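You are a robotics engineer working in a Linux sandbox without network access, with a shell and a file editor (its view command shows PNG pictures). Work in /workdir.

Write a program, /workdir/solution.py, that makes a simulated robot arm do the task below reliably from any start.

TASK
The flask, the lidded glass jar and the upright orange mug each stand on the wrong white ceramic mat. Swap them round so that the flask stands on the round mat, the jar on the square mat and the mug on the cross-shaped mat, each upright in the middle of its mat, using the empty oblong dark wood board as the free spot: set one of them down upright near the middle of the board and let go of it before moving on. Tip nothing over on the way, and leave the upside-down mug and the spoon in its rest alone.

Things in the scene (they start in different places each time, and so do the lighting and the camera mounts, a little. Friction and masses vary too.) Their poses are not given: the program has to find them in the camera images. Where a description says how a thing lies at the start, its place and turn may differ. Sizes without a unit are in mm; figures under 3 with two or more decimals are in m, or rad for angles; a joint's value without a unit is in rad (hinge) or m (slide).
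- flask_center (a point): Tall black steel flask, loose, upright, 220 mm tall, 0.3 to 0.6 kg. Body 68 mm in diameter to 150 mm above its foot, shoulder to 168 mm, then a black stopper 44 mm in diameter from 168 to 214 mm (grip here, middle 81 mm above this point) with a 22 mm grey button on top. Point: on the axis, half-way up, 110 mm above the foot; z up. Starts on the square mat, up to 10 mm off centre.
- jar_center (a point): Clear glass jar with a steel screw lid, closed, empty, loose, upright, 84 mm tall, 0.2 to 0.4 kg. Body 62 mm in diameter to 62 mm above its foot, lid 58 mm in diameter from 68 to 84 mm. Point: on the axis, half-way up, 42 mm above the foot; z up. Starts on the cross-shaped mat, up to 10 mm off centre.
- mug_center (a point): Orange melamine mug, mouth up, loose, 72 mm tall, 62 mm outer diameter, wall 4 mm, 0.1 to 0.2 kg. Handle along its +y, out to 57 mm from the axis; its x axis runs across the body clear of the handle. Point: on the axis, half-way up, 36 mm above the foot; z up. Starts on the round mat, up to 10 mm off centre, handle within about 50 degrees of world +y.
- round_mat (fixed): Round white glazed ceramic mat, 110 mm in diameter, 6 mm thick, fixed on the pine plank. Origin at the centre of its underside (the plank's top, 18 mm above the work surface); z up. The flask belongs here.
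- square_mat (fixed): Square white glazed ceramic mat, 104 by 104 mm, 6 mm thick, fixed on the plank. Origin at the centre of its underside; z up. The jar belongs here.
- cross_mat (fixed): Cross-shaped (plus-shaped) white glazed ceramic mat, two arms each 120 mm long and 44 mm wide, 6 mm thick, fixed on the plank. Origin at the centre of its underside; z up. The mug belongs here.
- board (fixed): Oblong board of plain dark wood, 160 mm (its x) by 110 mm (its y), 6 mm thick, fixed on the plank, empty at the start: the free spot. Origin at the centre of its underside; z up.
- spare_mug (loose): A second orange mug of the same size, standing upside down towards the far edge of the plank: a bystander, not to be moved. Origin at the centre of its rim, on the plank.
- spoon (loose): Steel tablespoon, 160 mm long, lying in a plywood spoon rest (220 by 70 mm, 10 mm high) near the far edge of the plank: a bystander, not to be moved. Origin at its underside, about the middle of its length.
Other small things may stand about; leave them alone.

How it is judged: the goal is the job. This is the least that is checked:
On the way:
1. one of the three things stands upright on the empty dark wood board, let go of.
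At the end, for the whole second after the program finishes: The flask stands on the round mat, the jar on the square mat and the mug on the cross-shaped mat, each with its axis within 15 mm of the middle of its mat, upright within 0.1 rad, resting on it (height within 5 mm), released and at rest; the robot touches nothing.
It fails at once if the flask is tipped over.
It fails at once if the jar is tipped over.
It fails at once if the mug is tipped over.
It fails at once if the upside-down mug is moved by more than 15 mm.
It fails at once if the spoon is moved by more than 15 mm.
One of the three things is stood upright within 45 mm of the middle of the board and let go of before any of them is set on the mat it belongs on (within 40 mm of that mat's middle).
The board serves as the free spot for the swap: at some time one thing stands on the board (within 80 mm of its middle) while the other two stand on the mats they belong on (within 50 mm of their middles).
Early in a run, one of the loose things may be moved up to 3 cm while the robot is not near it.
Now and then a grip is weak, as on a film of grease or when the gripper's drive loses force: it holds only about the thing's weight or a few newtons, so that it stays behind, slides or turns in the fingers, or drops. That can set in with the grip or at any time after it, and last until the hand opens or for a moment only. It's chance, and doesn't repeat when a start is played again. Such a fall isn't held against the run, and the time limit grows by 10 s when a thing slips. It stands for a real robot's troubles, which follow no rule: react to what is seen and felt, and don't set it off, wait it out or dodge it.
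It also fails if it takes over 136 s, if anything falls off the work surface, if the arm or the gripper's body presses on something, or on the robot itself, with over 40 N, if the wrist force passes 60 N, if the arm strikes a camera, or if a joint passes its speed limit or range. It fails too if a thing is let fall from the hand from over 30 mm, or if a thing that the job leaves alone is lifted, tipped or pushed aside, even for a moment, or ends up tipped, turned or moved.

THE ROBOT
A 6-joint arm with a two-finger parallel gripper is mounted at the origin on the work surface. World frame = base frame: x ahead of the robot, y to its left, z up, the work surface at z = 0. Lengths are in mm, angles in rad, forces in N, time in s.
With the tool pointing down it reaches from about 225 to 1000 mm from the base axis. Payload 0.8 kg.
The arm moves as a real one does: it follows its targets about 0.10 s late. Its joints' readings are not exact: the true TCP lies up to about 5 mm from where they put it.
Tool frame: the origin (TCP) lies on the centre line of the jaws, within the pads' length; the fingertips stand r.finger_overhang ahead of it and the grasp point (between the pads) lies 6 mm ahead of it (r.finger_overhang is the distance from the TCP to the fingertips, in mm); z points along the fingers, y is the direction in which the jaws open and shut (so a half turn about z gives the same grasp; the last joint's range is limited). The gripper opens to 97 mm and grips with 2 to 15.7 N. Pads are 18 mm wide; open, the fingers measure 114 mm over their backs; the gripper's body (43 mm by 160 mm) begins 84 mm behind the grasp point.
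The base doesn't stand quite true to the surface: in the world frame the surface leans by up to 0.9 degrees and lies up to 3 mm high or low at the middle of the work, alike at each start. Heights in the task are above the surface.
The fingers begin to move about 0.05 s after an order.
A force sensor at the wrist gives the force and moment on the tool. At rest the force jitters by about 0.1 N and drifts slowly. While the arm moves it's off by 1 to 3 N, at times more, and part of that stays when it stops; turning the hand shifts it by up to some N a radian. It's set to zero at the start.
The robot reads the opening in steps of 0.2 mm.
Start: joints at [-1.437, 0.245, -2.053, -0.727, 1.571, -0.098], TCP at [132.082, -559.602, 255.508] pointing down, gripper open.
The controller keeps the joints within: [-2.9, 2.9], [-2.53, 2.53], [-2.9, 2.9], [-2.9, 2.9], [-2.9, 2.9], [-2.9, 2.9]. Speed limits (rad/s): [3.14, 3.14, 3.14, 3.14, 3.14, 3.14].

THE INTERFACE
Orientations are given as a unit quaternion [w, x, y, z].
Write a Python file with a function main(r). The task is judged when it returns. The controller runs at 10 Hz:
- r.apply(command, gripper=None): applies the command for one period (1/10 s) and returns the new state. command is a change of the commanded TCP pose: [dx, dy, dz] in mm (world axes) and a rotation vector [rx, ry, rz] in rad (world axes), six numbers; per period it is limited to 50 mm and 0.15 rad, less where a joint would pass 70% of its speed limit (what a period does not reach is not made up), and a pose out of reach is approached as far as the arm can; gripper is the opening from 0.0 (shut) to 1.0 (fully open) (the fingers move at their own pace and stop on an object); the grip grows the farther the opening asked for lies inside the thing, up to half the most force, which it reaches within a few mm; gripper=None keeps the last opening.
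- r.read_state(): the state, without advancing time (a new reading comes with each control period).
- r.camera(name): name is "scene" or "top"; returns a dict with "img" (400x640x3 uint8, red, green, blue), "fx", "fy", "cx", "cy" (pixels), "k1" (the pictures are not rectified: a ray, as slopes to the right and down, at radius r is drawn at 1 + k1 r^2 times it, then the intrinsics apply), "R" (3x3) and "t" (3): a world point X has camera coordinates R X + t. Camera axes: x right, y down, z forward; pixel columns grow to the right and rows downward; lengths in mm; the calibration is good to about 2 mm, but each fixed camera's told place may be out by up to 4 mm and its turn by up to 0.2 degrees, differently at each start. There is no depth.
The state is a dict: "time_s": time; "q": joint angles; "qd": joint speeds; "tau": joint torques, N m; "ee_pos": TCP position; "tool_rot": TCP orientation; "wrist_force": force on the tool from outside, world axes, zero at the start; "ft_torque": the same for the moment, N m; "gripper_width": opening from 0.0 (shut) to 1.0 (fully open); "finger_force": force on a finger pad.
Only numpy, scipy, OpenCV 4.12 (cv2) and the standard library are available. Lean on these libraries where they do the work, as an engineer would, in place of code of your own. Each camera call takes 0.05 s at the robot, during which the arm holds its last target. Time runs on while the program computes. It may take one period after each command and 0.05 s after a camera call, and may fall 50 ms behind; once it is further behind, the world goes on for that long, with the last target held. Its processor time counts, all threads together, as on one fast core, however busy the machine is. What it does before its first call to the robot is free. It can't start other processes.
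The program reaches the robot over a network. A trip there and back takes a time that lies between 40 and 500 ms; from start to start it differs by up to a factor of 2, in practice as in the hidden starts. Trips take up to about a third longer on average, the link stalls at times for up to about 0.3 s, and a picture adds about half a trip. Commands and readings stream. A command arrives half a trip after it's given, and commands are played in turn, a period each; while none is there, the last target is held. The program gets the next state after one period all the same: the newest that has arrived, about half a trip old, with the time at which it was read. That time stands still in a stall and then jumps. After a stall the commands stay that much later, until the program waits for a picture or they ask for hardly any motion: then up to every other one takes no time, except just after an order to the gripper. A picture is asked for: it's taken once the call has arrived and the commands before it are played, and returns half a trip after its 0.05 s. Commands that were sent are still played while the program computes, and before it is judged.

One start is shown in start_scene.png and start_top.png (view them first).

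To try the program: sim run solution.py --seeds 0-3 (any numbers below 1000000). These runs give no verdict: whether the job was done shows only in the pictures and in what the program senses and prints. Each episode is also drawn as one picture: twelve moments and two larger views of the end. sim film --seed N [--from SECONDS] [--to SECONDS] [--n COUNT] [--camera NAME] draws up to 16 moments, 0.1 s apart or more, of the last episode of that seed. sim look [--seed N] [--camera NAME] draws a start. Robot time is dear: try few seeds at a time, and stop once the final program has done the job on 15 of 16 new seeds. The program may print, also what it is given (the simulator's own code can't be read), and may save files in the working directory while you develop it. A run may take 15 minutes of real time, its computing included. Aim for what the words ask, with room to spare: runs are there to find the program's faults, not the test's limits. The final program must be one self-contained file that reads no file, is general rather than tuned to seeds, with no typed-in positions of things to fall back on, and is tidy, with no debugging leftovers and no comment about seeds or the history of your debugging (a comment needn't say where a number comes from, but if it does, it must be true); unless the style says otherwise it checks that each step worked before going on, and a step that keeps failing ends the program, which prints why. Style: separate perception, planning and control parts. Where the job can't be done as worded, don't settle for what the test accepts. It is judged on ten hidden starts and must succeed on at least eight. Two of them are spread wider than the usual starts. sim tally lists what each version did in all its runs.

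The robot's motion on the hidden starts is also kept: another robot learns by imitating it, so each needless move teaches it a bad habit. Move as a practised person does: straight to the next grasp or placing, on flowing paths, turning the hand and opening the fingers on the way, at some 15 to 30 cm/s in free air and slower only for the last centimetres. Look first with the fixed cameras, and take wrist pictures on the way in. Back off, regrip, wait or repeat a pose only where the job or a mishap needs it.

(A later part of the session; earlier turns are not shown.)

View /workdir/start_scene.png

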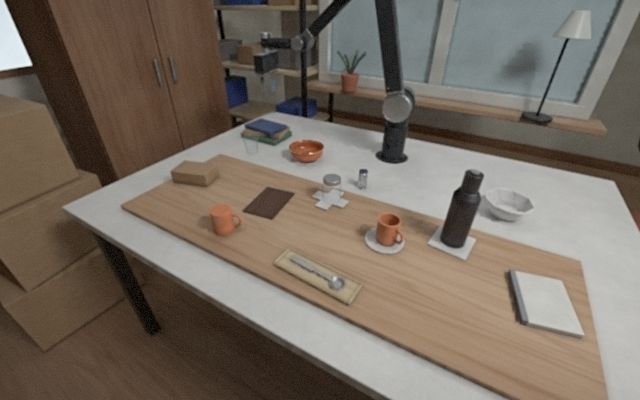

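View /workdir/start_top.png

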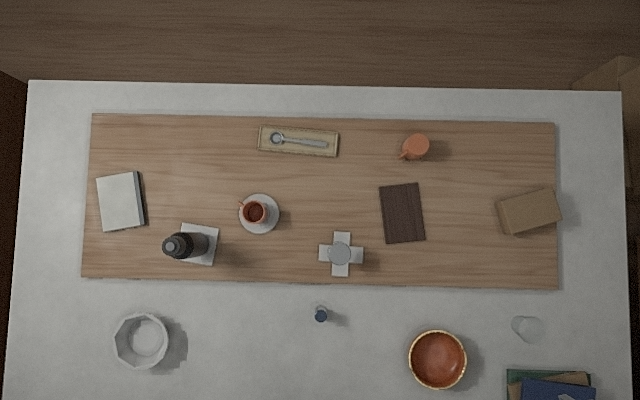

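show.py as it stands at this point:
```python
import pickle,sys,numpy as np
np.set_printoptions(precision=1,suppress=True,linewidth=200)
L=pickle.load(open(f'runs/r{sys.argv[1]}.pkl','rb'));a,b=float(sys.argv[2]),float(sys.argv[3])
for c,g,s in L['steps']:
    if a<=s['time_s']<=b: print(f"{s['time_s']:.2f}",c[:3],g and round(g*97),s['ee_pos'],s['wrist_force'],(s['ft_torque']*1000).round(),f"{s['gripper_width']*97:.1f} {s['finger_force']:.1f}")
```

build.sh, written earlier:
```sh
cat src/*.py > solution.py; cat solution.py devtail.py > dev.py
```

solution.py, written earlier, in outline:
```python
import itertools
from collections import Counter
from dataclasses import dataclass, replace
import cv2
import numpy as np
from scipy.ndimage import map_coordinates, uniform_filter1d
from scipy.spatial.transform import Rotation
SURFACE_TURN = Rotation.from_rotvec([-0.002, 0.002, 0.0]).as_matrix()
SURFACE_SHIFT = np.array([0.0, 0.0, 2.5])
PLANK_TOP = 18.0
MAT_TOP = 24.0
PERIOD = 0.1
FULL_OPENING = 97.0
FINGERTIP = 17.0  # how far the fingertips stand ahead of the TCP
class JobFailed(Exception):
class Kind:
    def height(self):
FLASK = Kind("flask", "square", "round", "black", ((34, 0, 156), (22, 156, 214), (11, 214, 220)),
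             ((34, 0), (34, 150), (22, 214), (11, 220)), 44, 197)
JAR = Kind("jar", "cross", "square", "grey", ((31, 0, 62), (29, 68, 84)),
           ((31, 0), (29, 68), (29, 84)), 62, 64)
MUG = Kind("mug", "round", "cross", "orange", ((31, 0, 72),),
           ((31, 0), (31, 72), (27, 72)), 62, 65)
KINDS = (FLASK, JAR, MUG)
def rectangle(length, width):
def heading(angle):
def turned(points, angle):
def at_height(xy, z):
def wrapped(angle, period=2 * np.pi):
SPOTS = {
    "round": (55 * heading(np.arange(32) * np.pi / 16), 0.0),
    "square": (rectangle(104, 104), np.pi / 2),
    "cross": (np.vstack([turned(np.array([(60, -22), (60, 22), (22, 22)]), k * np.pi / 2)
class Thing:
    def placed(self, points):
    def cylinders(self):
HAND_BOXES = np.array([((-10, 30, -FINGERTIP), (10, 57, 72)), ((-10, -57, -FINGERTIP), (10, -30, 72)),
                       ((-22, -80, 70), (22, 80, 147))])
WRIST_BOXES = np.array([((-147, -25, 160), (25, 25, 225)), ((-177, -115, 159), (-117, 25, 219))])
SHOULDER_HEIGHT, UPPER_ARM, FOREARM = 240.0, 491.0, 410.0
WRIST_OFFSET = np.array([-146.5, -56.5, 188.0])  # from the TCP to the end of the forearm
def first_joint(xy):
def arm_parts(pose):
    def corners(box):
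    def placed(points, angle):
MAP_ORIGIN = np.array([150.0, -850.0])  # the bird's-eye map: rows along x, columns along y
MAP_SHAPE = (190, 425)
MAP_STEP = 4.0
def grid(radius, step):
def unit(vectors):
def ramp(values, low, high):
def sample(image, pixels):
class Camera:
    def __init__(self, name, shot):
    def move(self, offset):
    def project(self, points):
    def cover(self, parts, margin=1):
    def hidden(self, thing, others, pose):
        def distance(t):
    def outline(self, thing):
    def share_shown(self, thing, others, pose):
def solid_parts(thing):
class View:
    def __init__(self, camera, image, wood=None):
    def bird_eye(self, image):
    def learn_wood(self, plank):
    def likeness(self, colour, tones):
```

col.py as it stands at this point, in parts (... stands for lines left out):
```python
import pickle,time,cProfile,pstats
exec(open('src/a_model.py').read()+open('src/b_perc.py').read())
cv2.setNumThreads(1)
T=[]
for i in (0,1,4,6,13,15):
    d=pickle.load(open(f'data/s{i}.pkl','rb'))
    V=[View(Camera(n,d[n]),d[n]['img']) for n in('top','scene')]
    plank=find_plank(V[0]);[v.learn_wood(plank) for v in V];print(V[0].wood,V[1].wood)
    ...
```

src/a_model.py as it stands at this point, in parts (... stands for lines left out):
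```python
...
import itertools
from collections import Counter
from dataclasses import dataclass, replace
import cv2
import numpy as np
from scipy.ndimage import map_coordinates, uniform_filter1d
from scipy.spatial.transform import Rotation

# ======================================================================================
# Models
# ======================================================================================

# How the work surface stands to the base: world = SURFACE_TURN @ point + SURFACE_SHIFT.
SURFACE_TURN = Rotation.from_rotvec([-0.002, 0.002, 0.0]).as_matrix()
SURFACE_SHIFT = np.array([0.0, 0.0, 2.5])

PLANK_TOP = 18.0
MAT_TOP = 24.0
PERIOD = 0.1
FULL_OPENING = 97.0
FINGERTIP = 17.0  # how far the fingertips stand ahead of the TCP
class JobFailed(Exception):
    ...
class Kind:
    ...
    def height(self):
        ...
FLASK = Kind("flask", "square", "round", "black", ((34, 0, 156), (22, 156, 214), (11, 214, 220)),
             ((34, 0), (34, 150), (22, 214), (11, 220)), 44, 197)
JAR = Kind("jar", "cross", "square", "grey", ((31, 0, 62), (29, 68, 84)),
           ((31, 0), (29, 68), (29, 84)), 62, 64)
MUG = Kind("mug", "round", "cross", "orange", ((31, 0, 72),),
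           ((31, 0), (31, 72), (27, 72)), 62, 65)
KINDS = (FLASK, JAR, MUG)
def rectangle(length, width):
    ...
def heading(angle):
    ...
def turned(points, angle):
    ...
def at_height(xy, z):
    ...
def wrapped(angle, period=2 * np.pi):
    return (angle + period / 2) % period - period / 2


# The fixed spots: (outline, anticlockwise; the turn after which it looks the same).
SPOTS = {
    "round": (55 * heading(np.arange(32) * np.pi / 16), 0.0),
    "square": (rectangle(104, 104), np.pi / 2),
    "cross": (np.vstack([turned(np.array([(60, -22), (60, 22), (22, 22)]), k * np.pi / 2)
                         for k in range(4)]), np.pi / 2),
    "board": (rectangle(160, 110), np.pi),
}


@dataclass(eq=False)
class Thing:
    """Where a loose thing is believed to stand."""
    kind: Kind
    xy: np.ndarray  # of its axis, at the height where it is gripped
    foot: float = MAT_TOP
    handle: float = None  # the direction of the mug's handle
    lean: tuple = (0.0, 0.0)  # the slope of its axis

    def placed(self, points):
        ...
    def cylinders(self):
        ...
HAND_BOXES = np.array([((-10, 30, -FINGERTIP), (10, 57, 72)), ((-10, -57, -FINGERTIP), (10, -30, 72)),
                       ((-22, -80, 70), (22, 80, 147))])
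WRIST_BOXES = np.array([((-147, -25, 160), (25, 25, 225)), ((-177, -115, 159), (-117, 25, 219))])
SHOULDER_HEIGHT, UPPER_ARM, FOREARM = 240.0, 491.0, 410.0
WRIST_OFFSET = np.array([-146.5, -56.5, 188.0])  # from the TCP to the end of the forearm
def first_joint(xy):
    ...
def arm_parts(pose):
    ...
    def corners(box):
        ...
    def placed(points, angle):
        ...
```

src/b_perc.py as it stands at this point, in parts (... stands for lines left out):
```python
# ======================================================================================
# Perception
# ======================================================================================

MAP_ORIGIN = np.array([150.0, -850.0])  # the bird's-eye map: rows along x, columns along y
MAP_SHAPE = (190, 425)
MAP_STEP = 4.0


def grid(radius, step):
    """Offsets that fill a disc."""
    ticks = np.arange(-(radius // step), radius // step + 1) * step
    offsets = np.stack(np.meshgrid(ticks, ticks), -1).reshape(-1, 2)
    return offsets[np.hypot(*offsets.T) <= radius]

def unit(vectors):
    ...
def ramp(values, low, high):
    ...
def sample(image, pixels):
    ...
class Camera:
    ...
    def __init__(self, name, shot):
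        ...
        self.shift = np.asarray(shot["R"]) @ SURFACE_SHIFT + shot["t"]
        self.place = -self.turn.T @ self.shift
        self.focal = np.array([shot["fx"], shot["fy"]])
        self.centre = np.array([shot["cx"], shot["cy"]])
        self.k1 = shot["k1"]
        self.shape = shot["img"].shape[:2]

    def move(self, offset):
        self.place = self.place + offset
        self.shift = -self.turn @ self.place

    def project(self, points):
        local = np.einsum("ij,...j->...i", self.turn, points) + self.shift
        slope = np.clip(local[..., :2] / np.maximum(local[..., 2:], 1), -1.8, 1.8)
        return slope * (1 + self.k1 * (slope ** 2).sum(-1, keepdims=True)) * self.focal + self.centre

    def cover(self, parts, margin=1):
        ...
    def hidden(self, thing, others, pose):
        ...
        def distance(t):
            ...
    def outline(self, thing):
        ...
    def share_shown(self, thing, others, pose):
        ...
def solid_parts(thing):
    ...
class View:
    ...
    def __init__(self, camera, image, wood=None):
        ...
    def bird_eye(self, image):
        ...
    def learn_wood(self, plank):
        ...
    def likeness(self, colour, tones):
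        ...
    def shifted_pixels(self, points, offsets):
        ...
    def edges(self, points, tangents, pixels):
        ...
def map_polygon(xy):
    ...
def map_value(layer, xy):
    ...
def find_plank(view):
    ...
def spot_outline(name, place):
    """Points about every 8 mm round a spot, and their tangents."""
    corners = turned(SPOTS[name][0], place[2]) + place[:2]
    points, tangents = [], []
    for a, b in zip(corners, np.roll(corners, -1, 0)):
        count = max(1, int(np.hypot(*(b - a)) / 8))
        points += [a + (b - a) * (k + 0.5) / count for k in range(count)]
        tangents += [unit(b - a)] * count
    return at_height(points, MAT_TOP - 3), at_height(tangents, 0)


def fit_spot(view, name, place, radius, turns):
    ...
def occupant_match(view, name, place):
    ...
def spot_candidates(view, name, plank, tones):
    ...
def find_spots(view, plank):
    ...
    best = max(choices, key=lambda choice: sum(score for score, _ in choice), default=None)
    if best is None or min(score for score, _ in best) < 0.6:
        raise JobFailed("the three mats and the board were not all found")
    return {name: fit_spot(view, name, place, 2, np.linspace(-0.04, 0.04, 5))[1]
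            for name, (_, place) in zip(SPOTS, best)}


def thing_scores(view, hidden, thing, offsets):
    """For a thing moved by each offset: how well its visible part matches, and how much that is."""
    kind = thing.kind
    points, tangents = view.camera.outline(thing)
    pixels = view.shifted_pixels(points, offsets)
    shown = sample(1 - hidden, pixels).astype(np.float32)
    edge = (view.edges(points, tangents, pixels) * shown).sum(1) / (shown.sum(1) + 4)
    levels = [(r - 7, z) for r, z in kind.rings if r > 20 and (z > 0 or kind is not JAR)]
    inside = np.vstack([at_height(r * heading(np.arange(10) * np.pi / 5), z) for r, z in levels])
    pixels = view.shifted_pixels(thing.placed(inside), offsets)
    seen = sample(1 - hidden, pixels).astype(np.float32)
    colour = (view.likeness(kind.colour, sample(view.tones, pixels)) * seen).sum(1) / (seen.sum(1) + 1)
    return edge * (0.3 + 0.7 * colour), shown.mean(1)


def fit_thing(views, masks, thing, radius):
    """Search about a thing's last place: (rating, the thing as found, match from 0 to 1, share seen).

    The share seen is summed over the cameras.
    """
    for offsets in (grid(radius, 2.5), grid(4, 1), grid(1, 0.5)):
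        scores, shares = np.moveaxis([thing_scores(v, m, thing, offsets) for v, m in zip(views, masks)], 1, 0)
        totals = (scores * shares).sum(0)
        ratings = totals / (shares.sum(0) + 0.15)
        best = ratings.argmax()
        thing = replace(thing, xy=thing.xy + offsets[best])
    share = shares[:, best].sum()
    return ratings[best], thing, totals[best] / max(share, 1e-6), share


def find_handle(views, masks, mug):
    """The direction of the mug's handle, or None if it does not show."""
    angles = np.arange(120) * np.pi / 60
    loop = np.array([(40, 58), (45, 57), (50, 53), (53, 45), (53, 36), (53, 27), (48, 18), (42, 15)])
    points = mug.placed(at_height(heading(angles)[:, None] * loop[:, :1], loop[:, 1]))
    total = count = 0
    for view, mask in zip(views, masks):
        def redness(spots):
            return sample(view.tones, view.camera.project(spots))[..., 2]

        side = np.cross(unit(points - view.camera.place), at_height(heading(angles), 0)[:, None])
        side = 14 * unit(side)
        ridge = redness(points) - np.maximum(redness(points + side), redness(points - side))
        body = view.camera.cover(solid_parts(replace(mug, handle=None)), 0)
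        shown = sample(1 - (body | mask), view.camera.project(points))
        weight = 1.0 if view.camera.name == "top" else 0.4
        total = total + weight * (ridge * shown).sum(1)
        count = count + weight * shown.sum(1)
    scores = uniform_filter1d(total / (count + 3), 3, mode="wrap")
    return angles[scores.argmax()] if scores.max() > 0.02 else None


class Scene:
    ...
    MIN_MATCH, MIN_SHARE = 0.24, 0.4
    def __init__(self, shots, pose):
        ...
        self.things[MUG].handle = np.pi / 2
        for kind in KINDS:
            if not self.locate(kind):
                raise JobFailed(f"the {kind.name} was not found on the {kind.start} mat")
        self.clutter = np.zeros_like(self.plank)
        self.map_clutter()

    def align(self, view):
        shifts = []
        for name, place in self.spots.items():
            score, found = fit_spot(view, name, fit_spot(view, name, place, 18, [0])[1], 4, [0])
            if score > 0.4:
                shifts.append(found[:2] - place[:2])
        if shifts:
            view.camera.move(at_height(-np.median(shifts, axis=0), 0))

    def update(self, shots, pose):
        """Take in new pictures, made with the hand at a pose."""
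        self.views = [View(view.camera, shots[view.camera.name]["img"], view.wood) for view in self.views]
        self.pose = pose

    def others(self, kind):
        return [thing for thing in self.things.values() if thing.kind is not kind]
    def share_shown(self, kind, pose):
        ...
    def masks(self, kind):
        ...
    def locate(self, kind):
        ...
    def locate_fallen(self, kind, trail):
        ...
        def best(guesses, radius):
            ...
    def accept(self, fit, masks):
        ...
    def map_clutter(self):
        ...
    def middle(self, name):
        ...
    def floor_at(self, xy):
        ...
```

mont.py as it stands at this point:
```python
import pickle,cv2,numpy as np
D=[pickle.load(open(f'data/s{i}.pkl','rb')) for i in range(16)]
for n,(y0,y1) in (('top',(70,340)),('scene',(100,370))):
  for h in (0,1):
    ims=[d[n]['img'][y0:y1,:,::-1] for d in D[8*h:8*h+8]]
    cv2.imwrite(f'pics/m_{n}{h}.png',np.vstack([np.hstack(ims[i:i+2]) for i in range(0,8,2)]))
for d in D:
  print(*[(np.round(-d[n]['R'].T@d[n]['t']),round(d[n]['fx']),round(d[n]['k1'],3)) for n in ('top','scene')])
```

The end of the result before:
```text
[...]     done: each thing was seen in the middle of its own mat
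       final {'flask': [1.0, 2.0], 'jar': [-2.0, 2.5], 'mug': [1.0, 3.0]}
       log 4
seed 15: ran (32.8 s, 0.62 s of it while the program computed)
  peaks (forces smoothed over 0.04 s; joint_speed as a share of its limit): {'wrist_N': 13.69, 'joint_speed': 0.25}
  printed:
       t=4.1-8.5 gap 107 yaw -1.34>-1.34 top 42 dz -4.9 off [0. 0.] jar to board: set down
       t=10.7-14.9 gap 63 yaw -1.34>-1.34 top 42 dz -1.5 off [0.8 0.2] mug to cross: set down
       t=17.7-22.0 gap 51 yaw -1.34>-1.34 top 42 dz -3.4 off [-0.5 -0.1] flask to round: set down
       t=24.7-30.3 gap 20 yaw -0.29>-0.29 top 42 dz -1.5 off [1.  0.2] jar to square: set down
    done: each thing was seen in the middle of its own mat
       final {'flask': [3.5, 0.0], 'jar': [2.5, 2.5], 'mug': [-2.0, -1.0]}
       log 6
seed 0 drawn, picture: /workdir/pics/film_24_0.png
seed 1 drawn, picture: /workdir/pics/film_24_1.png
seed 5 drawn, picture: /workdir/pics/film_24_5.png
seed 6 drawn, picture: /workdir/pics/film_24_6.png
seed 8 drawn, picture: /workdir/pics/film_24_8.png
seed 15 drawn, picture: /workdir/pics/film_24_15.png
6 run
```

```bash
cd /workdir; cat > rep.py <<'E'
import pickle,sys
from solution import *
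import solution as S
np.set_printoptions(precision=1,suppress=True,linewidth=200)
name=sys.argv[1];kind={k.name:k for k in KINDS}[name];rows=[]
for r in sys.argv[2:]:
    L=pickle.load(open(f'runs/r{r}.pkl','rb'));sh=L['shots']
    sc=Scene({n:d for n,d,_ in sh[:2]},L['ev'][0][-1]);row=[[],[]]
    for e in L['ev']:
        k={k.name:k for k in KINDS}[e[1]]
        if k is kind:
            sc.update({n:d for n,d,_ in sh[e[0]-2:e[0]]},e[-1]);sc.things[k]=Thing(k,e[2] if np.hypot(*(e[2]-e[3]))<35 else e[3],e[4],e[6]);M=sc.masks(k)
            j=fit_thing(sc.views,M,sc.things[k],42);msg=''
            for i,(v,m) in enumerate(zip(sc.views,M)):
                f=fit_thing([v],[m],sc.things[k],42);msg+=f' | {f[1].xy-j[1].xy} {f[2]:.2f} sh {f[3]:.1f}'
                c=v.camera.project(at_height(j[1].xy,24+k.height/2)).astype(int)-30;Z=4
                im=cv2.resize(sh[e[0]-2+i][1]['img'][c[1]:c[1]+60,c[0]:c[0]+60,::-1],None,fx=Z,fy=Z,interpolation=cv2.INTER_CUBIC)
                for u in v.camera.project(v.camera.outline(j[1])[0]): cv2.circle(im,tuple(((u-c+.5)*Z).astype(int)),0,(0,0,255) if m[int(u[1]),int(u[0])] else (0,255,0))
                row[i].append(im)
            print(r,e[0],j[1].xy,f'{j[2]:.2f}',msg)
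        if e[9]: sc.things[k]=Thing(k,e[3],e[4],e[6])
    for x in row: rows.append(np.hstack((x+[0*x[0]]*8)[:8]))
cv2.imwrite('pics/a.png',np.vstack(rows[:8]))
E
python3 rep.py jar 2 1 5 0 3 4 6; python3 show.py 5 21 23.6;python3 show.py 5 33.2 35.8
```

View /workdir/pics/a.png

```text
2 2 [544. 202.] 0.41  | [ 0.  -0.5] 0.45 sh 1.0 | [0. 0.] 0.37 sh 1.0
2 4 [544. 202.] 0.41  | [-0.5  0. ] 0.44 sh 1.0 | [0. 0.] 0.37 sh 1.0
2 6 [544.  202.5] 0.33  | [ 0.  -0.5] 0.45 sh 0.6 | [-5.  -0.5] 0.28 sh 0.8
2 8 [ 518.5 -231.5] 0.35  | [0. 7.] 0.45 sh 0.2 | [-31.5   7.5] 0.26 sh 0.3
2 10 [ 490.5 -222.5] 0.43  | [ 2.5 -0.5] 0.47 sh 1.0 | [-3.5 -2.5] 0.42 sh 1.0
2 12 [ 487.5 -227. ] 0.38  | [30. -5.] 0.40 sh 0.2 | [0. 0.] 0.38 sh 0.5
1 2 [ 579.5 -193.5] 0.37  | [ 1.  -0.5] 0.44 sh 1.0 | [7.  4.5] 0.32 sh 1.0
1 4 [ 581.5 -194. ] 0.37  | [ 0.5 -1. ] 0.43 sh 1.0 | [4.5 4.5] 0.32 sh 1.0
1 6 [ 581.5 -194. ] 0.37  | [0. 0.] 0.44 sh 1.0 | [4. 4.] 0.32 sh 1.0
1 8 [ 577.5 -194.5] 0.25  | [ 6.  34.5] 0.36 sh 0.8 | [10.  6.] 0.21 sh 0.9
1 10 [606.   10.5] 0.47  | [-0.5 -0.5] 0.54 sh 1.0 | [1.5 2. ] 0.42 sh 1.0
1 12 [605.   10.5] 0.42  | [ 0.5 -0.5] 0.45 sh 1.0 | [2.5 2. ] 0.41 sh 1.0
5 2 [ 620. -303.] 0.36  | [-1.   0.5] 0.47 sh 1.0 | [6.  4.5] 0.28 sh 1.0
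5 4 [ 621. -303.] 0.29  | [-1.5  0.5] 0.39 sh 0.6 | [ 1.5 -4.5] 0.26 sh 0.8
5 6 [466.5 121.5] 0.59  | [1. 0.] 0.67 sh 1.0 | [-5.  -1.5] 0.53 sh 1.0
5 8 [466.  120.5] 0.62  | [1.5 1. ] 0.72 sh 1.0 | [-1.5  0. ] 0.53 sh 1.0
5 12 [466.  120.5] 0.62  | [1.5 1. ] 0.72 sh 1.0 | [-2.  0.] 0.53 sh 1.0
5 14 [462.5 118.5] 0.46  | [ 3.  -3.5] 0.39 sh 0.3 | [0. 1.] 0.49 sh 0.9
5 16 [486.5 124. ] 0.49  | [0.  2.5] 0.41 sh 0.2 | [-4. -1.] 0.51 sh 1.0
5 18 [480.5 120. ] 0.44  | [ 4.5 -5.5] 0.41 sh 0.4 | [1.5 2. ] 0.48 sh 0.9
5 20 [ 554.5 -128.5] 0.39  | [-0.5  0. ] 0.46 sh 0.5 | [3.5 1.5] 0.36 sh 1.0
0 2 [482.5 410. ] 0.46  | [-2.   0.5] 0.56 sh 1.0 | [ 2.5 -0.5] 0.38 sh 1.0
0 4 [481.5 410. ] 0.46  | [-0.5  0. ] 0.56 sh 1.0 | [ 3.5 -1. ] 0.38 sh 1.0
0 6 [481. 410.] 0.46  | [0. 0.] 0.56 sh 1.0 | [ 3.5 -0.5] 0.38 sh 1.0
0 8 [481.  409.5] 0.41  | [0. 0.] 0.49 sh 0.6 | [0. 0.] 0.34 sh 0.8
0 10 [604.5 193.5] 0.46  | [-1.5  0. ] 0.48 sh 1.0 | [-0.5 -0.5] 0.44 sh 1.0
0 12 [603. 193.] 0.46  | [-1.   1.5] 0.48 sh 1.0 | [ 0.5 -0.5] 0.44 sh 1.0
3 2 [487.  356.5] 0.38  | [-1.5 -3.5] 0.40 sh 1.0 | [2.5 0. ] 0.38 sh 1.0
3 4 [487.  356.5] 0.38  | [-2.5 -5.5] 0.40 sh 1.0 | [2.5 0. ] 0.38 sh 1.0
3 6 [487.  356.5] 0.38  | [-2.5 -5. ] 0.40 sh 1.0 | [2.5 0.5] 0.38 sh 1.0
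3 8 [487.5 356. ] 0.32  | [-3. -5.] 0.38 sh 0.8 | [-1.   0.5] 0.30 sh 0.8
3 10 [ 663.5 -111.5] 0.35  | [-1.5  0. ] 0.37 sh 1.0 | [5. 3.] 0.37 sh 1.0
3 12 [ 663.5 -111.5] 0.38  | [-1.  0.] 0.42 sh 1.0 | [5. 3.] 0.38 sh 1.0
4 2 [534.5 222. ] 0.38  | [ 0. -1.] 0.42 sh 1.0 | [0.5 0.5] 0.35 sh 1.0
4 4 [534.  222.5] 0.37  | [0.5 1. ] 0.42 sh 0.4 | [1. 0.] 0.34 sh 0.9
4 6 [ 546.  -274.5] 0.55  | [ 0.5 -0.5] 0.73 sh 1.0 | [-1.5  1.5] 0.39 sh 1.0
4 8 [ 546. -274.] 0.55  | [ 0.5 -0.5] 0.73 sh 1.0 | [-1.5  1. ] 0.39 sh 1.0
4 10 [ 546.5 -274. ] 0.47  | [ 1.  -0.5] 0.63 sh 0.7 | [-1.5 -1. ] 0.35 sh 0.9
4 12 [ 568.5 -101. ] 0.40  | [-18.5  28. ] 0.48 sh 0.8 | [2.5 0. ] 0.43 sh 1.0
6 2 [472. 143.] 0.40  | [-4. -4.] 0.41 sh 1.0 | [-4.5 -0.5] 0.40 sh 1.0
6 4 [469.  142.5] 0.33  | [ 2.5 -9.5] 0.38 sh 0.7 | [-2.  -0.5] 0.37 sh 0.8
6 6 [623. 300.] 0.61  | [0.5 1.5] 0.72 sh 1.0 | [ 0. -1.] 0.52 sh 1.0
6 8 [624. 300.] 0.59  | [-0.5  1. ] 0.71 sh 1.0 | [ 0.5 -1. ] 0.48 sh 1.0
6 10 [625. 298.] 0.49  | [ 40. -18.] 0.10 sh 0.5 | [-0.5  0. ] 0.49 sh 1.0
6 12 [ 648. -268.] 0.34  | [-28.   34.5] 0.41 sh 0.9 | [4.5 7. ] 0.36 sh 1.0
21.02 [0. 0. 0.] None [ 553.7 -136.   223.5] [ 0.9 -0.5  0.6] [-26. -93. -19.] 50.1 0.0
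21.12 [0. 0. 0.] None [ 553.8 -136.   223.4] [ 1.2 -0.4  1. ] [-18. -73. -12.] 44.0 7.9
21.22 [0. 0. 0.] None [ 553.8 -136.   223.4] [ 1.8 -0.9  1.3] [-24. -91. -22.] 44.0 7.9
21.33 [0. 0. 4.] None [ 553.7 -136.3  223.4] [ 1.8 -0.2  0.7] [  -8. -168.   -9.] 44.0 7.9
21.42 [ 0.   0.  11.9] None [ 553.6 -136.6  223.4] [ 1.6 -0.   0.5] [  40. -164.   -7.] 44.0 7.9
21.52 [ 0.1  1.5 15.2] None [ 551.3 -136.1  222.5] [ 2.3 -1.1 -1.6] [-173. -342.  -16.] 44.0 7.8
21.63 [0.6 7.  8.3] None [ 549.5 -135.5  233.3] [ 0.9 -0.3 -1.1] [ -63. -132.  -12.] 44.0 7.9
21.73 [ 1.2 14.3  2.6] None [ 550.4 -135.5  247.5] [ 0.6 -1.1 -0.5] [-41.  -0. -20.] 43.8 7.8
21.83 [ 2. 22. -0.] None [ 552.2 -128.4  258.8] [ 2.1 -0.9  0. ] [-110. -110.    0.] 43.1 7.8
21.93 [ 2.4 23.8 -0.1] None [ 555.1 -112.4  263.6] [ 1.2 -1.   0.5] [-59. -65. -21.] 31.7 0.0
22.03 [ 1.6 15.5  6. ] None [559.  -90.4 265.5] [ 0.6 -1.2  0.7] [-51. -64. -32.] 30.3 0.0
22.12 [0.8 7.2 6. ] None [561.1 -71.5 266.3] [ 1.6  1.  -0.7] [ 25. -61.  -6.] 30.1 0.0
22.23 [ 0.  -0.1  3.6] 97 [560.3 -52.9 269.4] [ 1.1  0.8 -0.3] [ 45. -43.   1.] 30.1 0.0
22.32 [-0.2 -2.  10.3] None [561.1 -46.9 275. ] [0.9 0.4 0.2] [ 13. -75. -23.] 32.4 0.0
22.43 [-0.7 -7.2  9. ] None [561.6 -45.9 281.4] [ 1.1 -0.1 -0. ] [-18. -85. -23.] 46.1 0.0
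22.53 [ -1.3 -13.4   4. ] None [561.8 -47.  291.9] [ 0.6 -0.3 -0.4] [ 32. -31.  -2.] 62.0 0.0
22.62 [ -2.  -20.5   0.1] None [561.9 -54.  300.9] [1.  0.1 0.7] [ 31. -76.   1.] 75.5 0.0
22.73 [ -1.7 -17.7   0. ] None [560.5 -70.3 305.3] [0.8 0.6 0.7] [ 25. -62.   3.] 91.6 0.0
22.83 [ -1.  -10.6   0. ] None [558.  -90.1 305.9] [ 0.3 -1.  -0.2] [-29. -50. -18.] 96.3 0.0
22.93 [-0.4 -3.6  0. ] None [ 556.1 -106.9  307.1] [ 0.4 -0.2 -0.1] [-39. -51.  -8.] 97.0 0.0
23.02 [-0.  0. -0.] None [ 555.1 -115.8  308. ] [ 1.1 -0.6 -0.2] [-43. -59.  -1.] 97.0 0.0
33.28 [0. 0. 0.] None [464.  116.6  89.9] [ 1.5 -0.6  0.4] [-35. -95. -16.] 62.2 7.9
33.38 [0.  0.  3.7] None [464.  116.6  89.9] [ 1.6 -0.8  0.5] [-34. -89. -18.] 62.2 7.9
33.48 [ 0.   0.  11.1] None [463.8 116.6  89.8] [ 2.3 -0.4  0.8] [  -5. -275.  -17.] 62.2 7.9
33.58 [ 0.4 -1.  15. ] None [461.2 116.3  92.6] [ 0.8 -0.6 -2.1] [-32. -66. -11.] 62.2 7.8
33.67 [ 2.  -5.8  8.7] None [459.3 116.  101.5] [ 1.4 -1.  -2.1] [ -67. -104.  -39.] 61.3 7.8
33.76 [  4.1 -11.9   3.4] None [459.  114.8 114.4] [ 1.1 -0.2 -1. ] [ 32. -53. -13.] 58.0 7.8
33.88 [  6.6 -19.2   0. ] None [462.3 107.7 125.6] [-0.3 -0.7 -0.8] [-35.  60. -15.] 57.3 7.8
33.94 [  7.5 -21.9   0. ] None [466.2  99.8 128.9] [0.4 0.  0.7] [ 34. -33.   3.] 52.0 0.0
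34.08 [  4.9 -14.2   6. ] None [477.2  73.6 132.1] [ 0.5 -0.   0.2] [ 10. -43.  -4.] 48.2 0.0
34.18 [ 2.3 -6.5  6. ] None [483.1  57.3 133.8] [ 0.8 -0.3  0.6] [-20. -87. -10.] 48.0 0.0
34.28 [-0.1  0.3  3.1] 97 [486.5  45.4 135. ] [ 1.2 -0.4 -0.6] [-33. -60.  -6.] 48.0 0.0
34.38 [-0.7  2.2  8.9] None [490.2  37.5 140.8] [ 0.6 -0.9  0.1] [-49. -72.  -8.] 49.2 0.0
34.47 [-2.3  6.6  8.1] None [491.3  36.3 145.3] [ 0.9 -0.4 -0.5] [-17. -75. -11.] 58.3 0.0
34.58 [-4.  11.7  3.8] None [490.3  36.7 153.4] [ 1.2 -0.4 -0.6] [-41. -67.  -6.] 75.0 0.0
34.68 [-6.  17.4  0.1] None [489.1  42.2 162.7] [ 1.  -0.8  0.4] [-57. -83. -15.] 90.0 0.0
34.78 [-5.  14.6 -0. ] None [487.  54. 169.] [ 1.5 -1.   0.5] [-55. -59. -13.] 96.0 0.0
34.88 [-3.   8.7 -0. ] None [484.6  70.7 172. ] [ 1.1 -0.1  0.6] [-12. -74. -25.] 97.0 0.0
34.97 [-1.   2.9 -0. ] None [480.2  83.9 171.7] [ 0.1  0.7 -0.1] [ 28. -44.  -4.] 97.0 0.0
35.08 [-0. -0. -0.] None [473.9  96.3 170.1] [ 0.5  0.3 -0.7] [ 16. -31. -17.] 97.0 0.0
35.77 [ 1.8  2.5 -1.9] 97 [469.7 101.1 168.3] [ 1.  -0.3  0.1] [-18. -68.  -8.] 97.0 0.0
```

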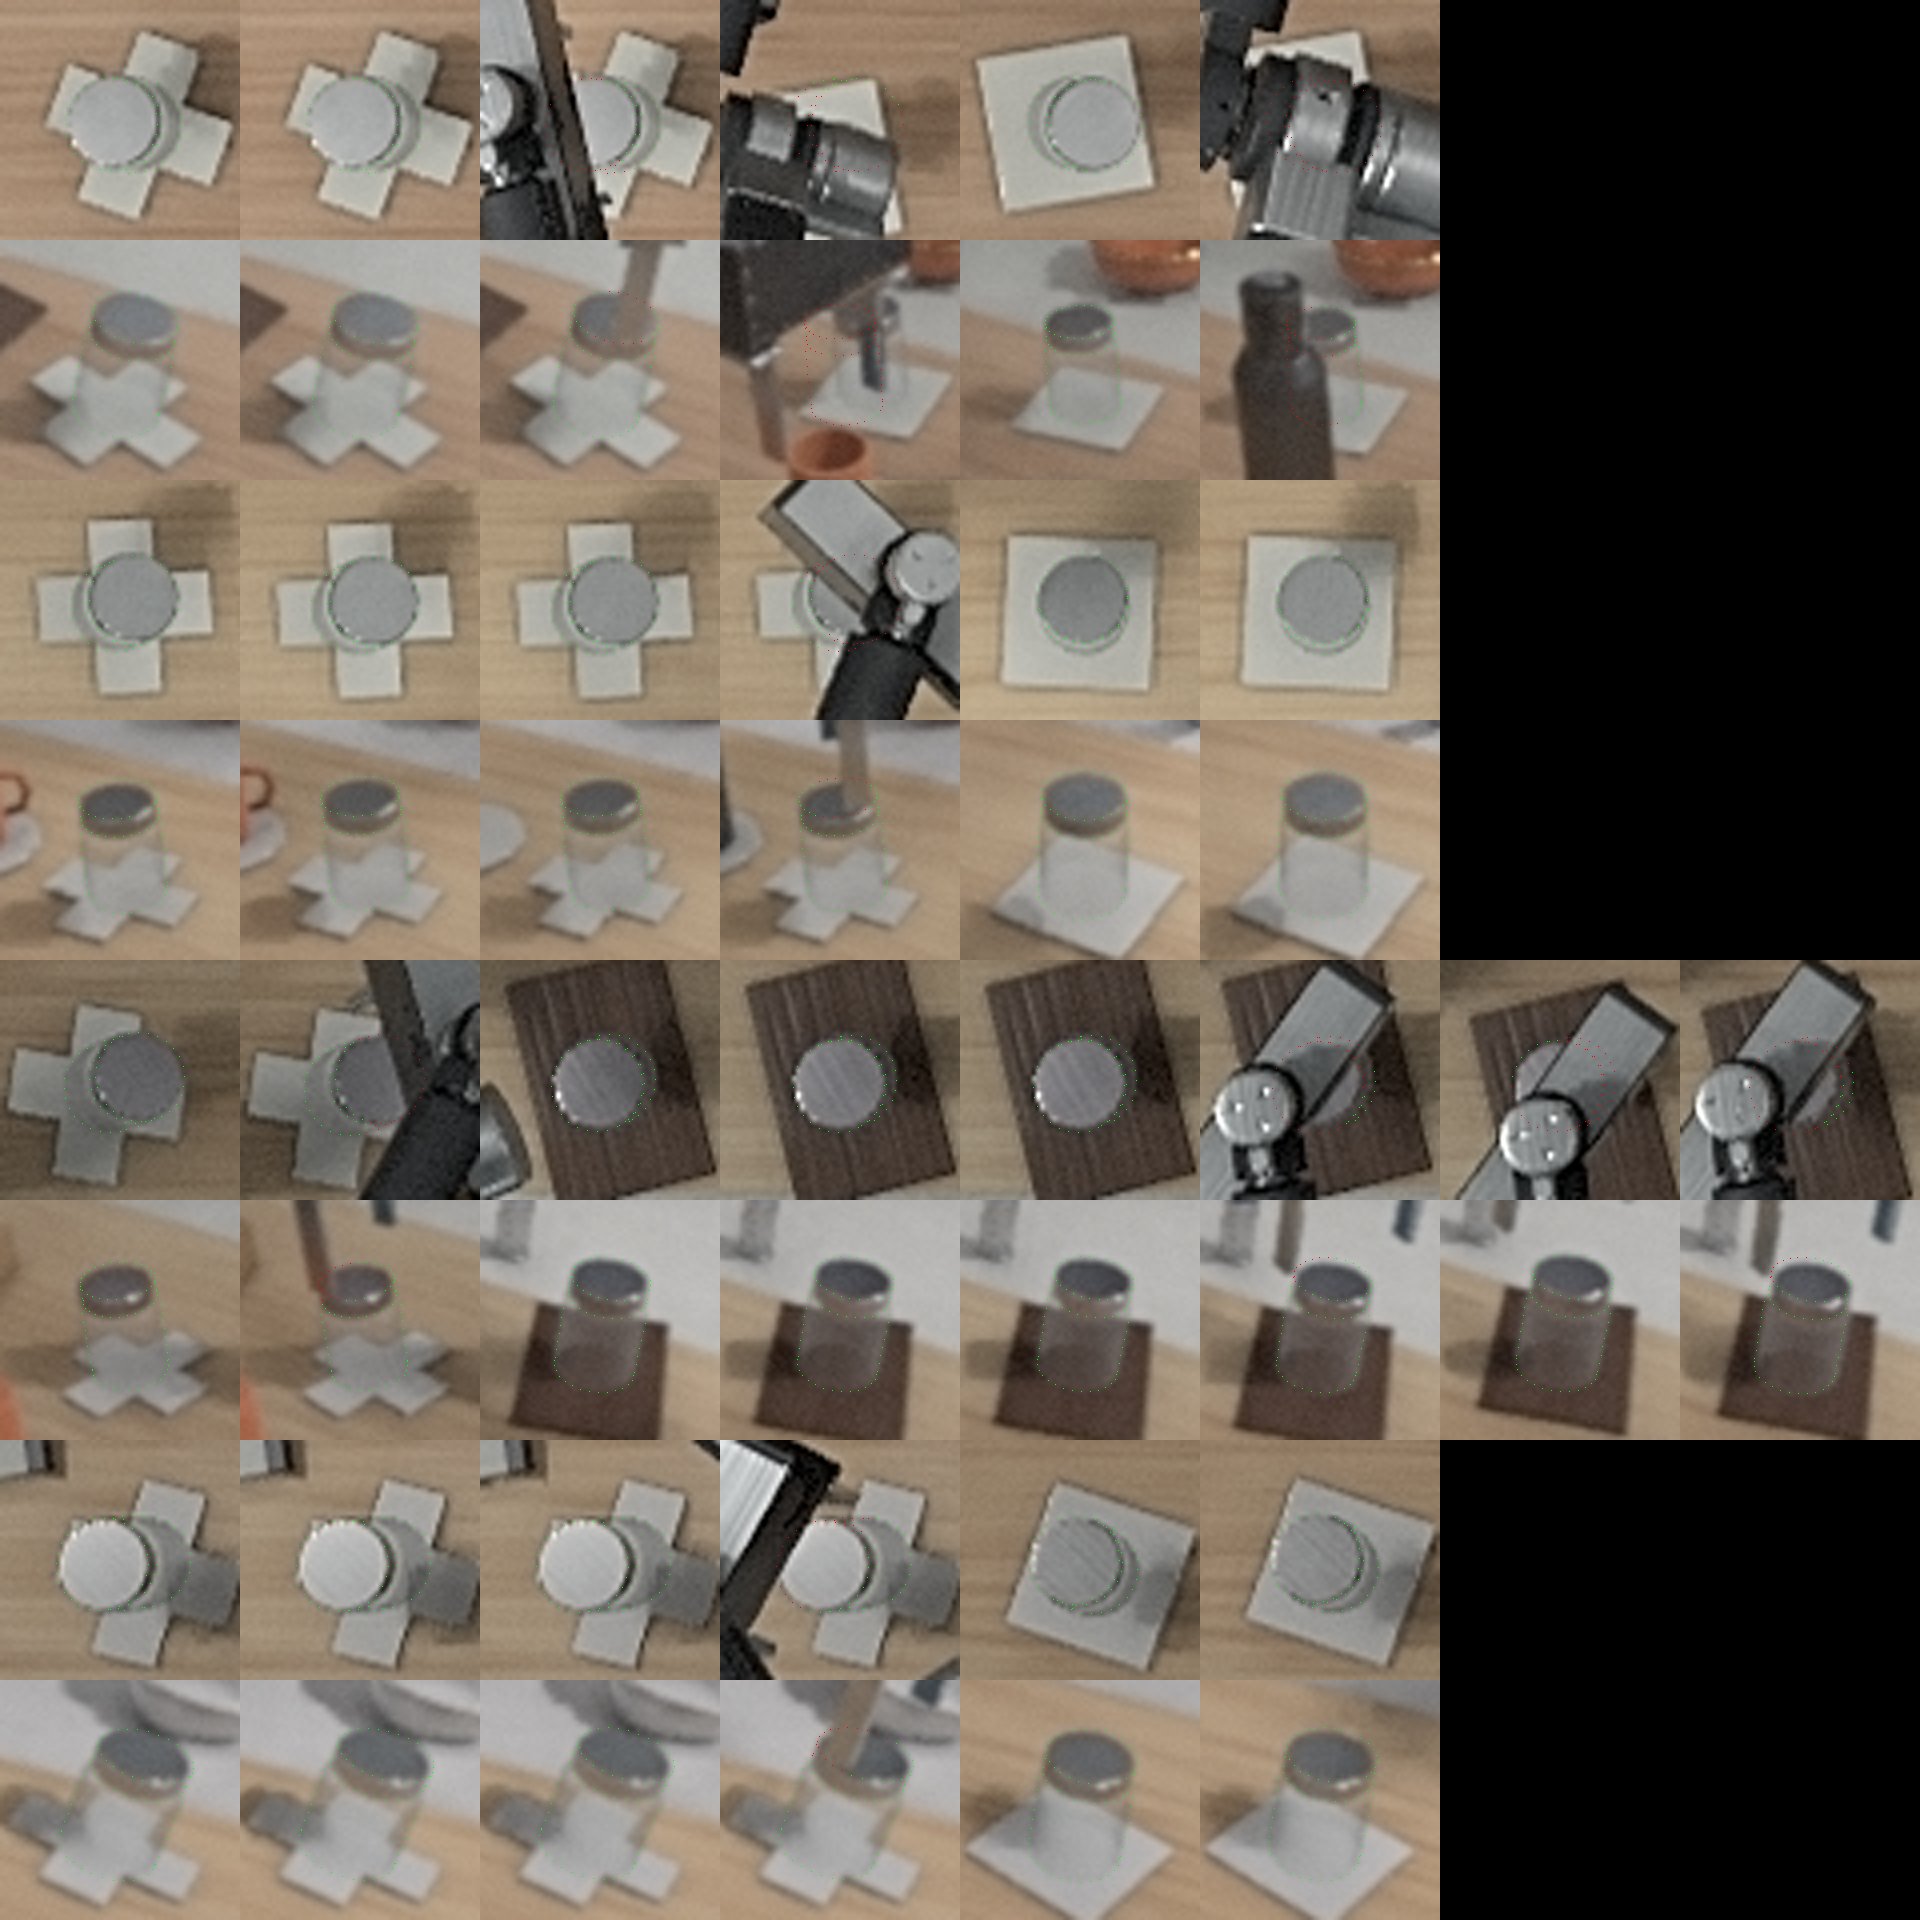

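```bash
cd /workdir; python3 - <<'E'
s=open('src/a_model.py').read()
s=s.replace("    lean: tuple = (0.0, 0.0)  # the slope of its axis\n","    lean: tuple = (0.0, 0.0)  # the slope of its axis\n    shown: float = 0.0  # how much of it showed when its place was measured\n")
s=s.replace("SURFACE_SHIFT = np.array([0.0, 0.0, 2.5])","SURFACE_SHIFT = np.array([0.0, 0.0, 1.5])")
open('src/a_model.py','w').write(s)
s=open('src/b_perc.py').read()
s=s.replace("return at_height(points, MAT_TOP - 3), at_height(tangents, 0)",'''height = MAT_TOP - 3 if name == "board" else MAT_TOP  # the board's dark sides widen its outline
    return at_height(points, height), at_height(tangents, 0)''')
s=s.replace('''    def move(self, offset):
        self.place = self.place + offset
        self.shift = -self.turn @ self.place
''','''    def correct(self, offset, slope):
        """From now on, draw a point where it was drawn when moved sideways by offset + slope * y."""
        self.shift = self.shift + self.turn[:, :2] @ offset
        self.turn = self.turn + np.outer(self.turn[:, :2] @ slope, (0, 1, 0))
''')
a=s.index('    def align');b=s.index('    def update')
s=s[:a]+'''    def align(self, view):
        """Make a camera agree with the top one on where the spots are."""
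        rows, shifts = [(0.01, 0), (0, 150)], [(0, 0), (0, 0)]  # these keep the fit small when in doubt
        for name, place in self.spots.items():
            score, found = fit_spot(view, name, fit_spot(view, name, place, 22, [0])[1], 4, [0])
            if score > 0.4:
                rows.append((1, place[1]))
                shifts.append(found[:2] - place[:2])
        view.camera.correct(*np.linalg.lstsq(rows, shifts, rcond=None)[0])

'''+s[b:]
a=s.index('def thing_scores');b=s.index('def find_handle')
s=s[:a]+'''def thing_scores(view, hidden, thing, offsets):
    """For a thing moved by each offset: how well its visible part matches, and how much that is."""
    def visible_mean(values, pixels, weights):
        shown = sample(1 - hidden, pixels) * np.float32(weights / weights.sum())
        return (values * shown).sum(1) / (shown.sum(1) + 0.06), shown.sum(1)

    kind = thing.kind
    points, tangents = view.camera.outline(thing)
    pixels = view.shifted_pixels(points, offsets)
    faint = (kind is JAR) & (points[:, 2] < thing.foot + kind.height - 1)  # all but the top of the lid
    edge, share = visible_mean(view.edges(points, tangents, pixels), pixels, np.where(faint, 0.45, 1.0))

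    levels = [(19, kind.height), (9, kind.height)] if kind is JAR else [(r - 7, z) for r, z in kind.rings if r > 20]
    inside = np.vstack([at_height(r * heading(np.arange(10) * np.pi / 5), z) for r, z in levels])
    pixels = view.shifted_pixels(thing.placed(inside), offsets)
    colour = view.likeness(kind.colour, sample(view.tones, pixels))
    return edge * (0.3 + 0.7 * visible_mean(colour, pixels, np.ones(len(inside)))[0]), share


def fit_thing(views, masks, thing, radius):
    """Search about a thing's last place: (match from 0 to 1, the thing as found)."""
    trust = np.array([[TRUST[view.camera.name]] for view in views])
    for offsets in (grid(radius, 2.5), grid(3, 1), grid(1, 0.5)):
        scores, shares = np.moveaxis([thing_scores(v, m, thing, offsets) for v, m in zip(views, masks)], 1, 0)
        shown = (trust * shares).sum(0)
        matches = (scores * trust * shares).sum(0) / (shown + 0.1)
        best = matches.argmax()
        thing = replace(thing, xy=thing.xy + offsets[best], shown=shown[best])
    return matches[best], thing


'''+s[b:]
s=s.replace('MAP_STEP = 4.0\n','MAP_STEP = 4.0\nTRUST = {"top": 1.0, "scene": 0.7}\n')
open('src/b_perc.py','w').write(s)
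E
sh build.sh; cat > ev.py <<'E'
import pickle,sys,glob
from solution import *
np.set_printoptions(precision=2,suppress=True,linewidth=200)
cv2.setNumThreads(1)
pose=np.array([132,-560,255,-1.34]);E={k:[] for k in KINDS}
for i in range(16):
    d=pickle.load(open(f'data/s{i}.pkl','rb'))
    Scene.locate=lambda s,k:(s.things.__setitem__(k,fit_thing(s.views,s.masks(k),s.things[k],42)[1]),1)
    sc=Scene({n:d[n] for n in('top','scene')},pose)
    for k in KINDS:
        M=sc.masks(k);f=[fit_thing([v],[m],sc.things[k],42) for v,m in zip(sc.views,M)]
        if f[1][1].shown>.5:E[k].append([*(f[1][1].xy-f[0][1].xy),f[0][0],f[1][0]])
for k in KINDS: e=np.array(E[k]);print(k.name,e.mean(0),e.std(0),np.abs(e).max(0),e.min(0))
# true peak against best peak at least 12 mm away
for r in range(len(glob.glob('runs/*'))):
    L=pickle.load(open(f'runs/r{r}.pkl','rb'));sh=L['shots'];sc=Scene({n:d for n,d,_ in sh[:2]},L['ev'][0][-1]);out={k:[] for k in KINDS}
    for e in L['ev']:
        k={k.name:k for k in KINDS}[e[1]];sc.update({n:d for n,d,_ in sh[e[0]-2:e[0]]},e[-1]);sc.things[k]=Thing(k,e[3] if e[9] else e[2],e[4],e[6]);M=sc.masks(k)
        m,t=fit_thing(sc.views,M,sc.things[k],5);o=grid(55,2.5);o=o[np.hypot(*o.T)>14]
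        s,h=np.moveaxis([thing_scores(v,mm,t,o) for v,mm in zip(sc.views,M)],1,0);h=h*[[1],[.7]];f=((s*h).sum(0)/(h.sum(0)+.1)).max()
        out[k].append(f'{m:.2f}/{f:.2f}({t.shown:.1f}){"!" if f>.8*m else " "}')
    for k in KINDS: print(r,k.name[:3],*out[k])
E
python3 ev.py
```

```text
flask [-1.06 -0.53  0.56  0.44] [2.83 3.39 0.06 0.04] [11.    8.    0.64  0.52] [-11.    -8.     0.4    0.36]
jar [0.56 1.06 0.43 0.41] [3.54 3.61 0.05 0.04] [11.   11.5   0.55  0.49] [-6.   -4.    0.37  0.34]
mug [-3.17 -0.13  0.62  0.54] [2.36 1.89 0.04 0.05] [7.5  5.   0.69 0.61] [-7.5  -5.    0.56  0.47]
0 fla 0.58/0.28(1.7)  0.57/0.27(1.7)  0.50/0.30(1.2)  0.54/0.32(1.7)  0.55/0.32(1.7)  0.55/0.32(1.7) 
0 jar 0.50/0.28(1.7)  0.49/0.28(1.7)  0.49/0.29(1.7)  0.40/0.26(1.1)  0.45/0.31(1.7)  0.45/0.30(1.7) 
0 mug 0.64/0.35(1.7)  0.56/0.38(0.6)  0.62/0.50(1.7)! 0.62/0.49(1.7)  0.52/0.41(1.1)  0.55/0.31(1.3) 
1 fla 0.57/0.30(1.7)  0.56/0.29(1.7)  0.50/0.37(0.6)  0.57/0.34(1.6)  0.55/0.31(1.7)  0.57/0.35(1.6) 
1 jar 0.44/0.26(1.7)  0.43/0.25(1.7)  0.43/0.25(1.7)  0.25/0.21(0.8)! 0.51/0.32(1.7)  0.46/0.31(1.7) 
1 mug 0.58/0.38(1.7)  0.47/0.30(0.9)  0.68/0.50(1.7)  0.68/0.50(1.7)  0.54/0.43(0.8)! 0.52/0.37(0.9) 
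2 fla 0.50/0.29(1.7)  0.46/0.36(1.2)  0.49/0.28(1.7)  0.46/0.28(1.7)  0.38/0.31(0.8)! 0.43/0.31(1.1) 
2 jar 0.42/0.27(1.7)  0.42/0.27(1.7)  0.35/0.23(1.0)  0.13/0.26(0.2)! 0.43/0.29(1.7)  0.34/0.27(0.3) 
2 mug 0.58/0.36(1.7)  0.58/0.36(1.7)  0.58/0.36(1.7)  0.50/0.32(0.8)  0.55/0.31(1.7)  0.55/0.33(1.7) 
3 fla 0.49/0.25(1.7)  0.49/0.24(1.7)  0.38/0.26(0.8)  0.50/0.30(1.7)  0.49/0.28(1.7)  0.50/0.29(1.7) 
3 jar 0.41/0.23(1.7)  0.41/0.23(1.7)  0.40/0.23(1.7)  0.32/0.23(1.2)  0.39/0.25(1.7)  0.41/0.25(1.7) 
3 mug 0.57/0.31(1.7)  0.42/0.27(0.8)  0.57/0.44(1.0)  0.59/0.42(1.7)  0.52/0.40(1.0)  0.49/0.27(1.2) 
4 fla 0.55/0.31(1.7)  0.54/0.31(1.7)  0.55/0.31(1.7)  0.42/0.33(0.8)  0.58/0.36(1.7)  0.59/0.36(1.7) 
4 jar 0.40/0.24(1.7)  0.37/0.23(1.0)  0.60/0.35(1.7)  0.60/0.34(1.7)  0.48/0.35(1.1)  0.41/0.28(1.1) 
4 mug 0.62/0.34(1.7)  0.62/0.33(1.7)  0.37/0.34(0.6)! 0.55/0.31(1.7)  0.56/0.30(1.7)  0.57/0.31(1.7) 
5 fla 0.54/0.30(1.7)  0.55/0.30(1.7)  0.55/0.30(1.7)  0.41/0.34(0.9)! 0.40/0.32(0.8)  0.42/0.32(0.9)  0.52/0.25(1.7)  0.52/0.24(1.7)  0.52/0.24(1.7) 
5 jar 0.44/0.28(1.7)  0.35/0.23(1.1)  0.60/0.30(1.7)  0.63/0.30(1.7)  0.63/0.30(1.7)  0.39/0.36(0.8)! 0.47/0.37(0.7)  0.39/0.39(0.9)! 0.42/0.31(1.1) 
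5 mug 0.63/0.40(1.7)  0.62/0.38(1.7)  0.52/0.32(1.0)  0.60/0.40(1.3)  0.61/0.42(1.3)  0.60/0.37(1.7)  0.60/0.36(1.7)  0.64/0.37(1.6) 
6 fla 0.41/0.27(1.7)  0.40/0.26(1.7)  0.40/0.26(1.7)  0.42/0.29(1.2)  0.47/0.28(1.7)  0.48/0.28(1.7) 
6 jar 0.40/0.25(1.7)  0.26/0.25(1.0)! 0.62/0.29(1.7)  0.61/0.29(1.7)  0.46/0.27(0.7)  0.39/0.26(1.0) 
6 mug 0.64/0.36(1.7)  0.65/0.36(1.7)  0.66/0.38(1.4)  0.62/0.34(1.7)  0.62/0.33(1.7)  0.62/0.34(1.7)
```

```bash
cd /workdir; python3 - <<'E'
s=open('src/b_perc.py').read()
a=s.index('    levels = [(19');b=s.index('def fit_thing')
s=s[:a]+'''    levels = [(21, kind.height), (12, kind.height)] if kind is JAR else [(r - 5, z) for r, z in kind.rings if r > 20]
    inside = np.vstack([at_height(r * heading(np.arange(12) * np.pi / 6), z) for r, z in levels])
    pixels = view.shifted_pixels(thing.placed(inside), offsets)
    colour = view.likeness(kind.colour, sample(view.tones, pixels))
    if kind is JAR:  # the mats are grey too, but no edge runs across the lid
        tensor = sample(view.tensor, pixels)
        colour *= ramp(-np.sqrt(tensor[..., 0] + tensor[..., 2]), -0.09, -0.03)
    return edge * (0.2 + 0.8 * visible_mean(colour, pixels, np.ones(len(inside)))[0] ** 2), share


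'''+s[b:]
open('src/b_perc.py','w').write(s)
s=open('ev.py').read()
s=s.replace("        if f[1][1].shown","        if np.abs(f[1][1].xy-f[0][1].xy).max()>6: print(i,k.name,f[0][1].xy-sc.middle(k.start),f[1][1].xy-sc.middle(k.start),[fit_spot(sc.views[1],n,p,10,[0])[1][:2]-p[:2] for n,p in sc.spots.items()])\n        if f[1][1].shown")
open('ev.py','w').write(s)
E
sh build.sh; python3 ev.py
```

```text
0 flask [-1.5 -2.5] [-10.   -8.5] [array([0., 0.]), array([0., 0.]), array([0., 0.]), array([0., 0.])]
1 mug [ 5.  -6.5] [-2. -8.] [array([2.5, 0. ]), array([0., 0.]), array([-2.5,  0. ]), array([0., 0.])]
3 mug [0. 3.] [28.5 36. ] [array([-7.5,  2.5]), array([0., 0.]), array([0., 0.]), array([0., 0.])]
8 flask [2.5 5. ] [-4.5  4.5] [array([0., 0.]), array([0., 0.]), array([0., 0.]), array([0., 0.])]
8 mug [1.5 7. ] [-5.  7.] [array([0., 0.]), array([0., 0.]), array([0., 0.]), array([0., 0.])]
12 mug [0.5 0.5] [-6.  1.] [array([0. , 2.5]), array([0., 0.]), array([0., 0.]), array([0., 0.])]
14 jar [2.5 1. ] [15. 11.] [array([0., 0.]), array([0., 0.]), array([0. , 2.5]), array([0., 0.])]
15 flask [1.5 8. ] [10.  19.5] [array([2.5, 0. ]), array([0. , 7.5]), array([-2.5,  0. ]), array([0., 0.])]
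flask [-1.81  0.    0.45  0.32] [3.76 3.96 0.08 0.05] [ 8.5  11.5   0.58  0.41] [-8.5  -6.    0.23  0.22]
jar [1.38 0.91 0.4  0.24] [3.86 3.22 0.05 0.08] [12.5  10.    0.51  0.38] [-5.   -6.    0.35  0.1 ]
mug [-1.57 -0.37  0.53  0.43] [4.23 2.09 0.07 0.08] [7.   5.   0.65 0.57] [-7.   -5.    0.46  0.3 ]
0 fla 0.47/0.18(1.7)  0.47/0.18(1.7)  0.39/0.23(1.2)  0.39/0.20(1.7)  0.39/0.20(1.7)  0.40/0.20(1.7) 
0 jar 0.42/0.18(1.7)  0.42/0.18(1.7)  0.41/0.18(1.7)  0.30/0.16(1.1)  0.33/0.19(1.7)  0.33/0.18(1.7) 
0 mug 0.51/0.24(1.7)  0.42/0.32(0.6)  0.57/0.45(1.7)  0.57/0.42(1.7)  0.47/0.34(1.1)  0.42/0.21(1.3) 
1 fla 0.45/0.21(1.7)  0.44/0.21(1.7)  0.38/0.28(0.6)  0.44/0.25(1.6)  0.41/0.22(1.7)  0.44/0.26(1.6) 
1 jar 0.30/0.13(1.7)  0.30/0.14(1.7)  0.30/0.14(1.7)  0.11/0.12(0.8)! 0.38/0.17(1.7)  0.33/0.17(1.7) 
1 mug 0.48/0.27(1.7)  0.35/0.27(0.9)  0.64/0.37(1.7)  0.64/0.42(1.7)  0.49/0.35(0.8)  0.45/0.29(0.9) 
2 fla 0.38/0.21(1.7)  0.34/0.27(1.2)  0.41/0.20(1.7)  0.37/0.18(1.7)  0.27/0.20(0.8)  0.30/0.17(1.0) 
2 jar 0.34/0.18(1.7)  0.34/0.17(1.7)  0.23/0.12(1.0)  0.05/0.14(0.2)! 0.31/0.17(1.7)  0.17/0.11(0.3) 
2 mug 0.46/0.23(1.7)  0.46/0.23(1.7)  0.45/0.24(1.7)  0.37/0.22(0.8)  0.43/0.18(1.7)  0.43/0.19(1.7) 
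3 fla 0.34/0.15(1.7)  0.34/0.15(1.7)  0.26/0.16(0.8)  0.36/0.18(1.7)  0.34/0.17(1.7)  0.36/0.18(1.7) 
3 jar 0.36/0.15(1.7)  0.36/0.16(1.7)  0.35/0.16(1.7)  0.27/0.15(1.2)  0.29/0.17(1.7)  0.33/0.16(1.7) 
3 mug 0.41/0.18(1.7)  0.26/0.16(0.8)  0.51/0.32(1.0)  0.51/0.31(1.7)  0.44/0.30(1.0)  0.34/0.18(1.2) 
4 fla 0.40/0.20(1.7)  0.38/0.21(1.7)  0.40/0.20(1.7)  0.29/0.24(0.9)! 0.49/0.26(1.7)  0.49/0.24(1.7) 
4 jar 0.33/0.15(1.7)  0.25/0.12(1.0)  0.49/0.19(1.7)  0.49/0.19(1.7)  0.38/0.17(1.0)  0.24/0.19(1.0) 
4 mug 0.52/0.23(1.7)  0.52/0.22(1.7)  0.23/0.19(0.6)  0.43/0.20(1.7)  0.43/0.20(1.7)  0.44/0.22(1.7) 
5 fla 0.39/0.19(1.7)  0.39/0.20(1.7)  0.39/0.19(1.7)  0.28/0.19(0.9)  0.28/0.20(0.8)  0.29/0.20(0.9)  0.37/0.15(1.7)  0.38/0.15(1.7)  0.36/0.15(1.7) 
5 jar 0.31/0.13(1.7)  0.21/0.14(1.0)  0.42/0.12(1.7)  0.45/0.13(1.7)  0.45/0.13(1.7)  0.16/0.11(0.8)  0.20/0.12(0.8)  0.18/0.13(0.8)  0.22/0.15(1.1) 
5 mug 0.54/0.29(1.7)  0.53/0.28(1.7)  0.43/0.29(1.0)  0.53/0.37(1.3)  0.53/0.36(1.3)  0.52/0.28(1.7)  0.52/0.29(1.7)  0.55/0.29(1.6) 
6 fla 0.25/0.17(1.7)  0.25/0.17(1.7)  0.25/0.17(1.7)  0.28/0.19(1.2)  0.31/0.18(1.7)  0.32/0.18(1.7) 
6 jar 0.32/0.17(1.7)  0.12/0.16(1.0)! 0.56/0.15(1.7)  0.53/0.15(1.7)  0.35/0.15(0.7)  0.22/0.18(1.0)!
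6 mug 0.55/0.22(1.7)  0.55/0.26(1.7)  0.57/0.28(1.4)  0.52/0.21(1.7)  0.53/0.22(1.7)  0.51/0.21(1.7)
```

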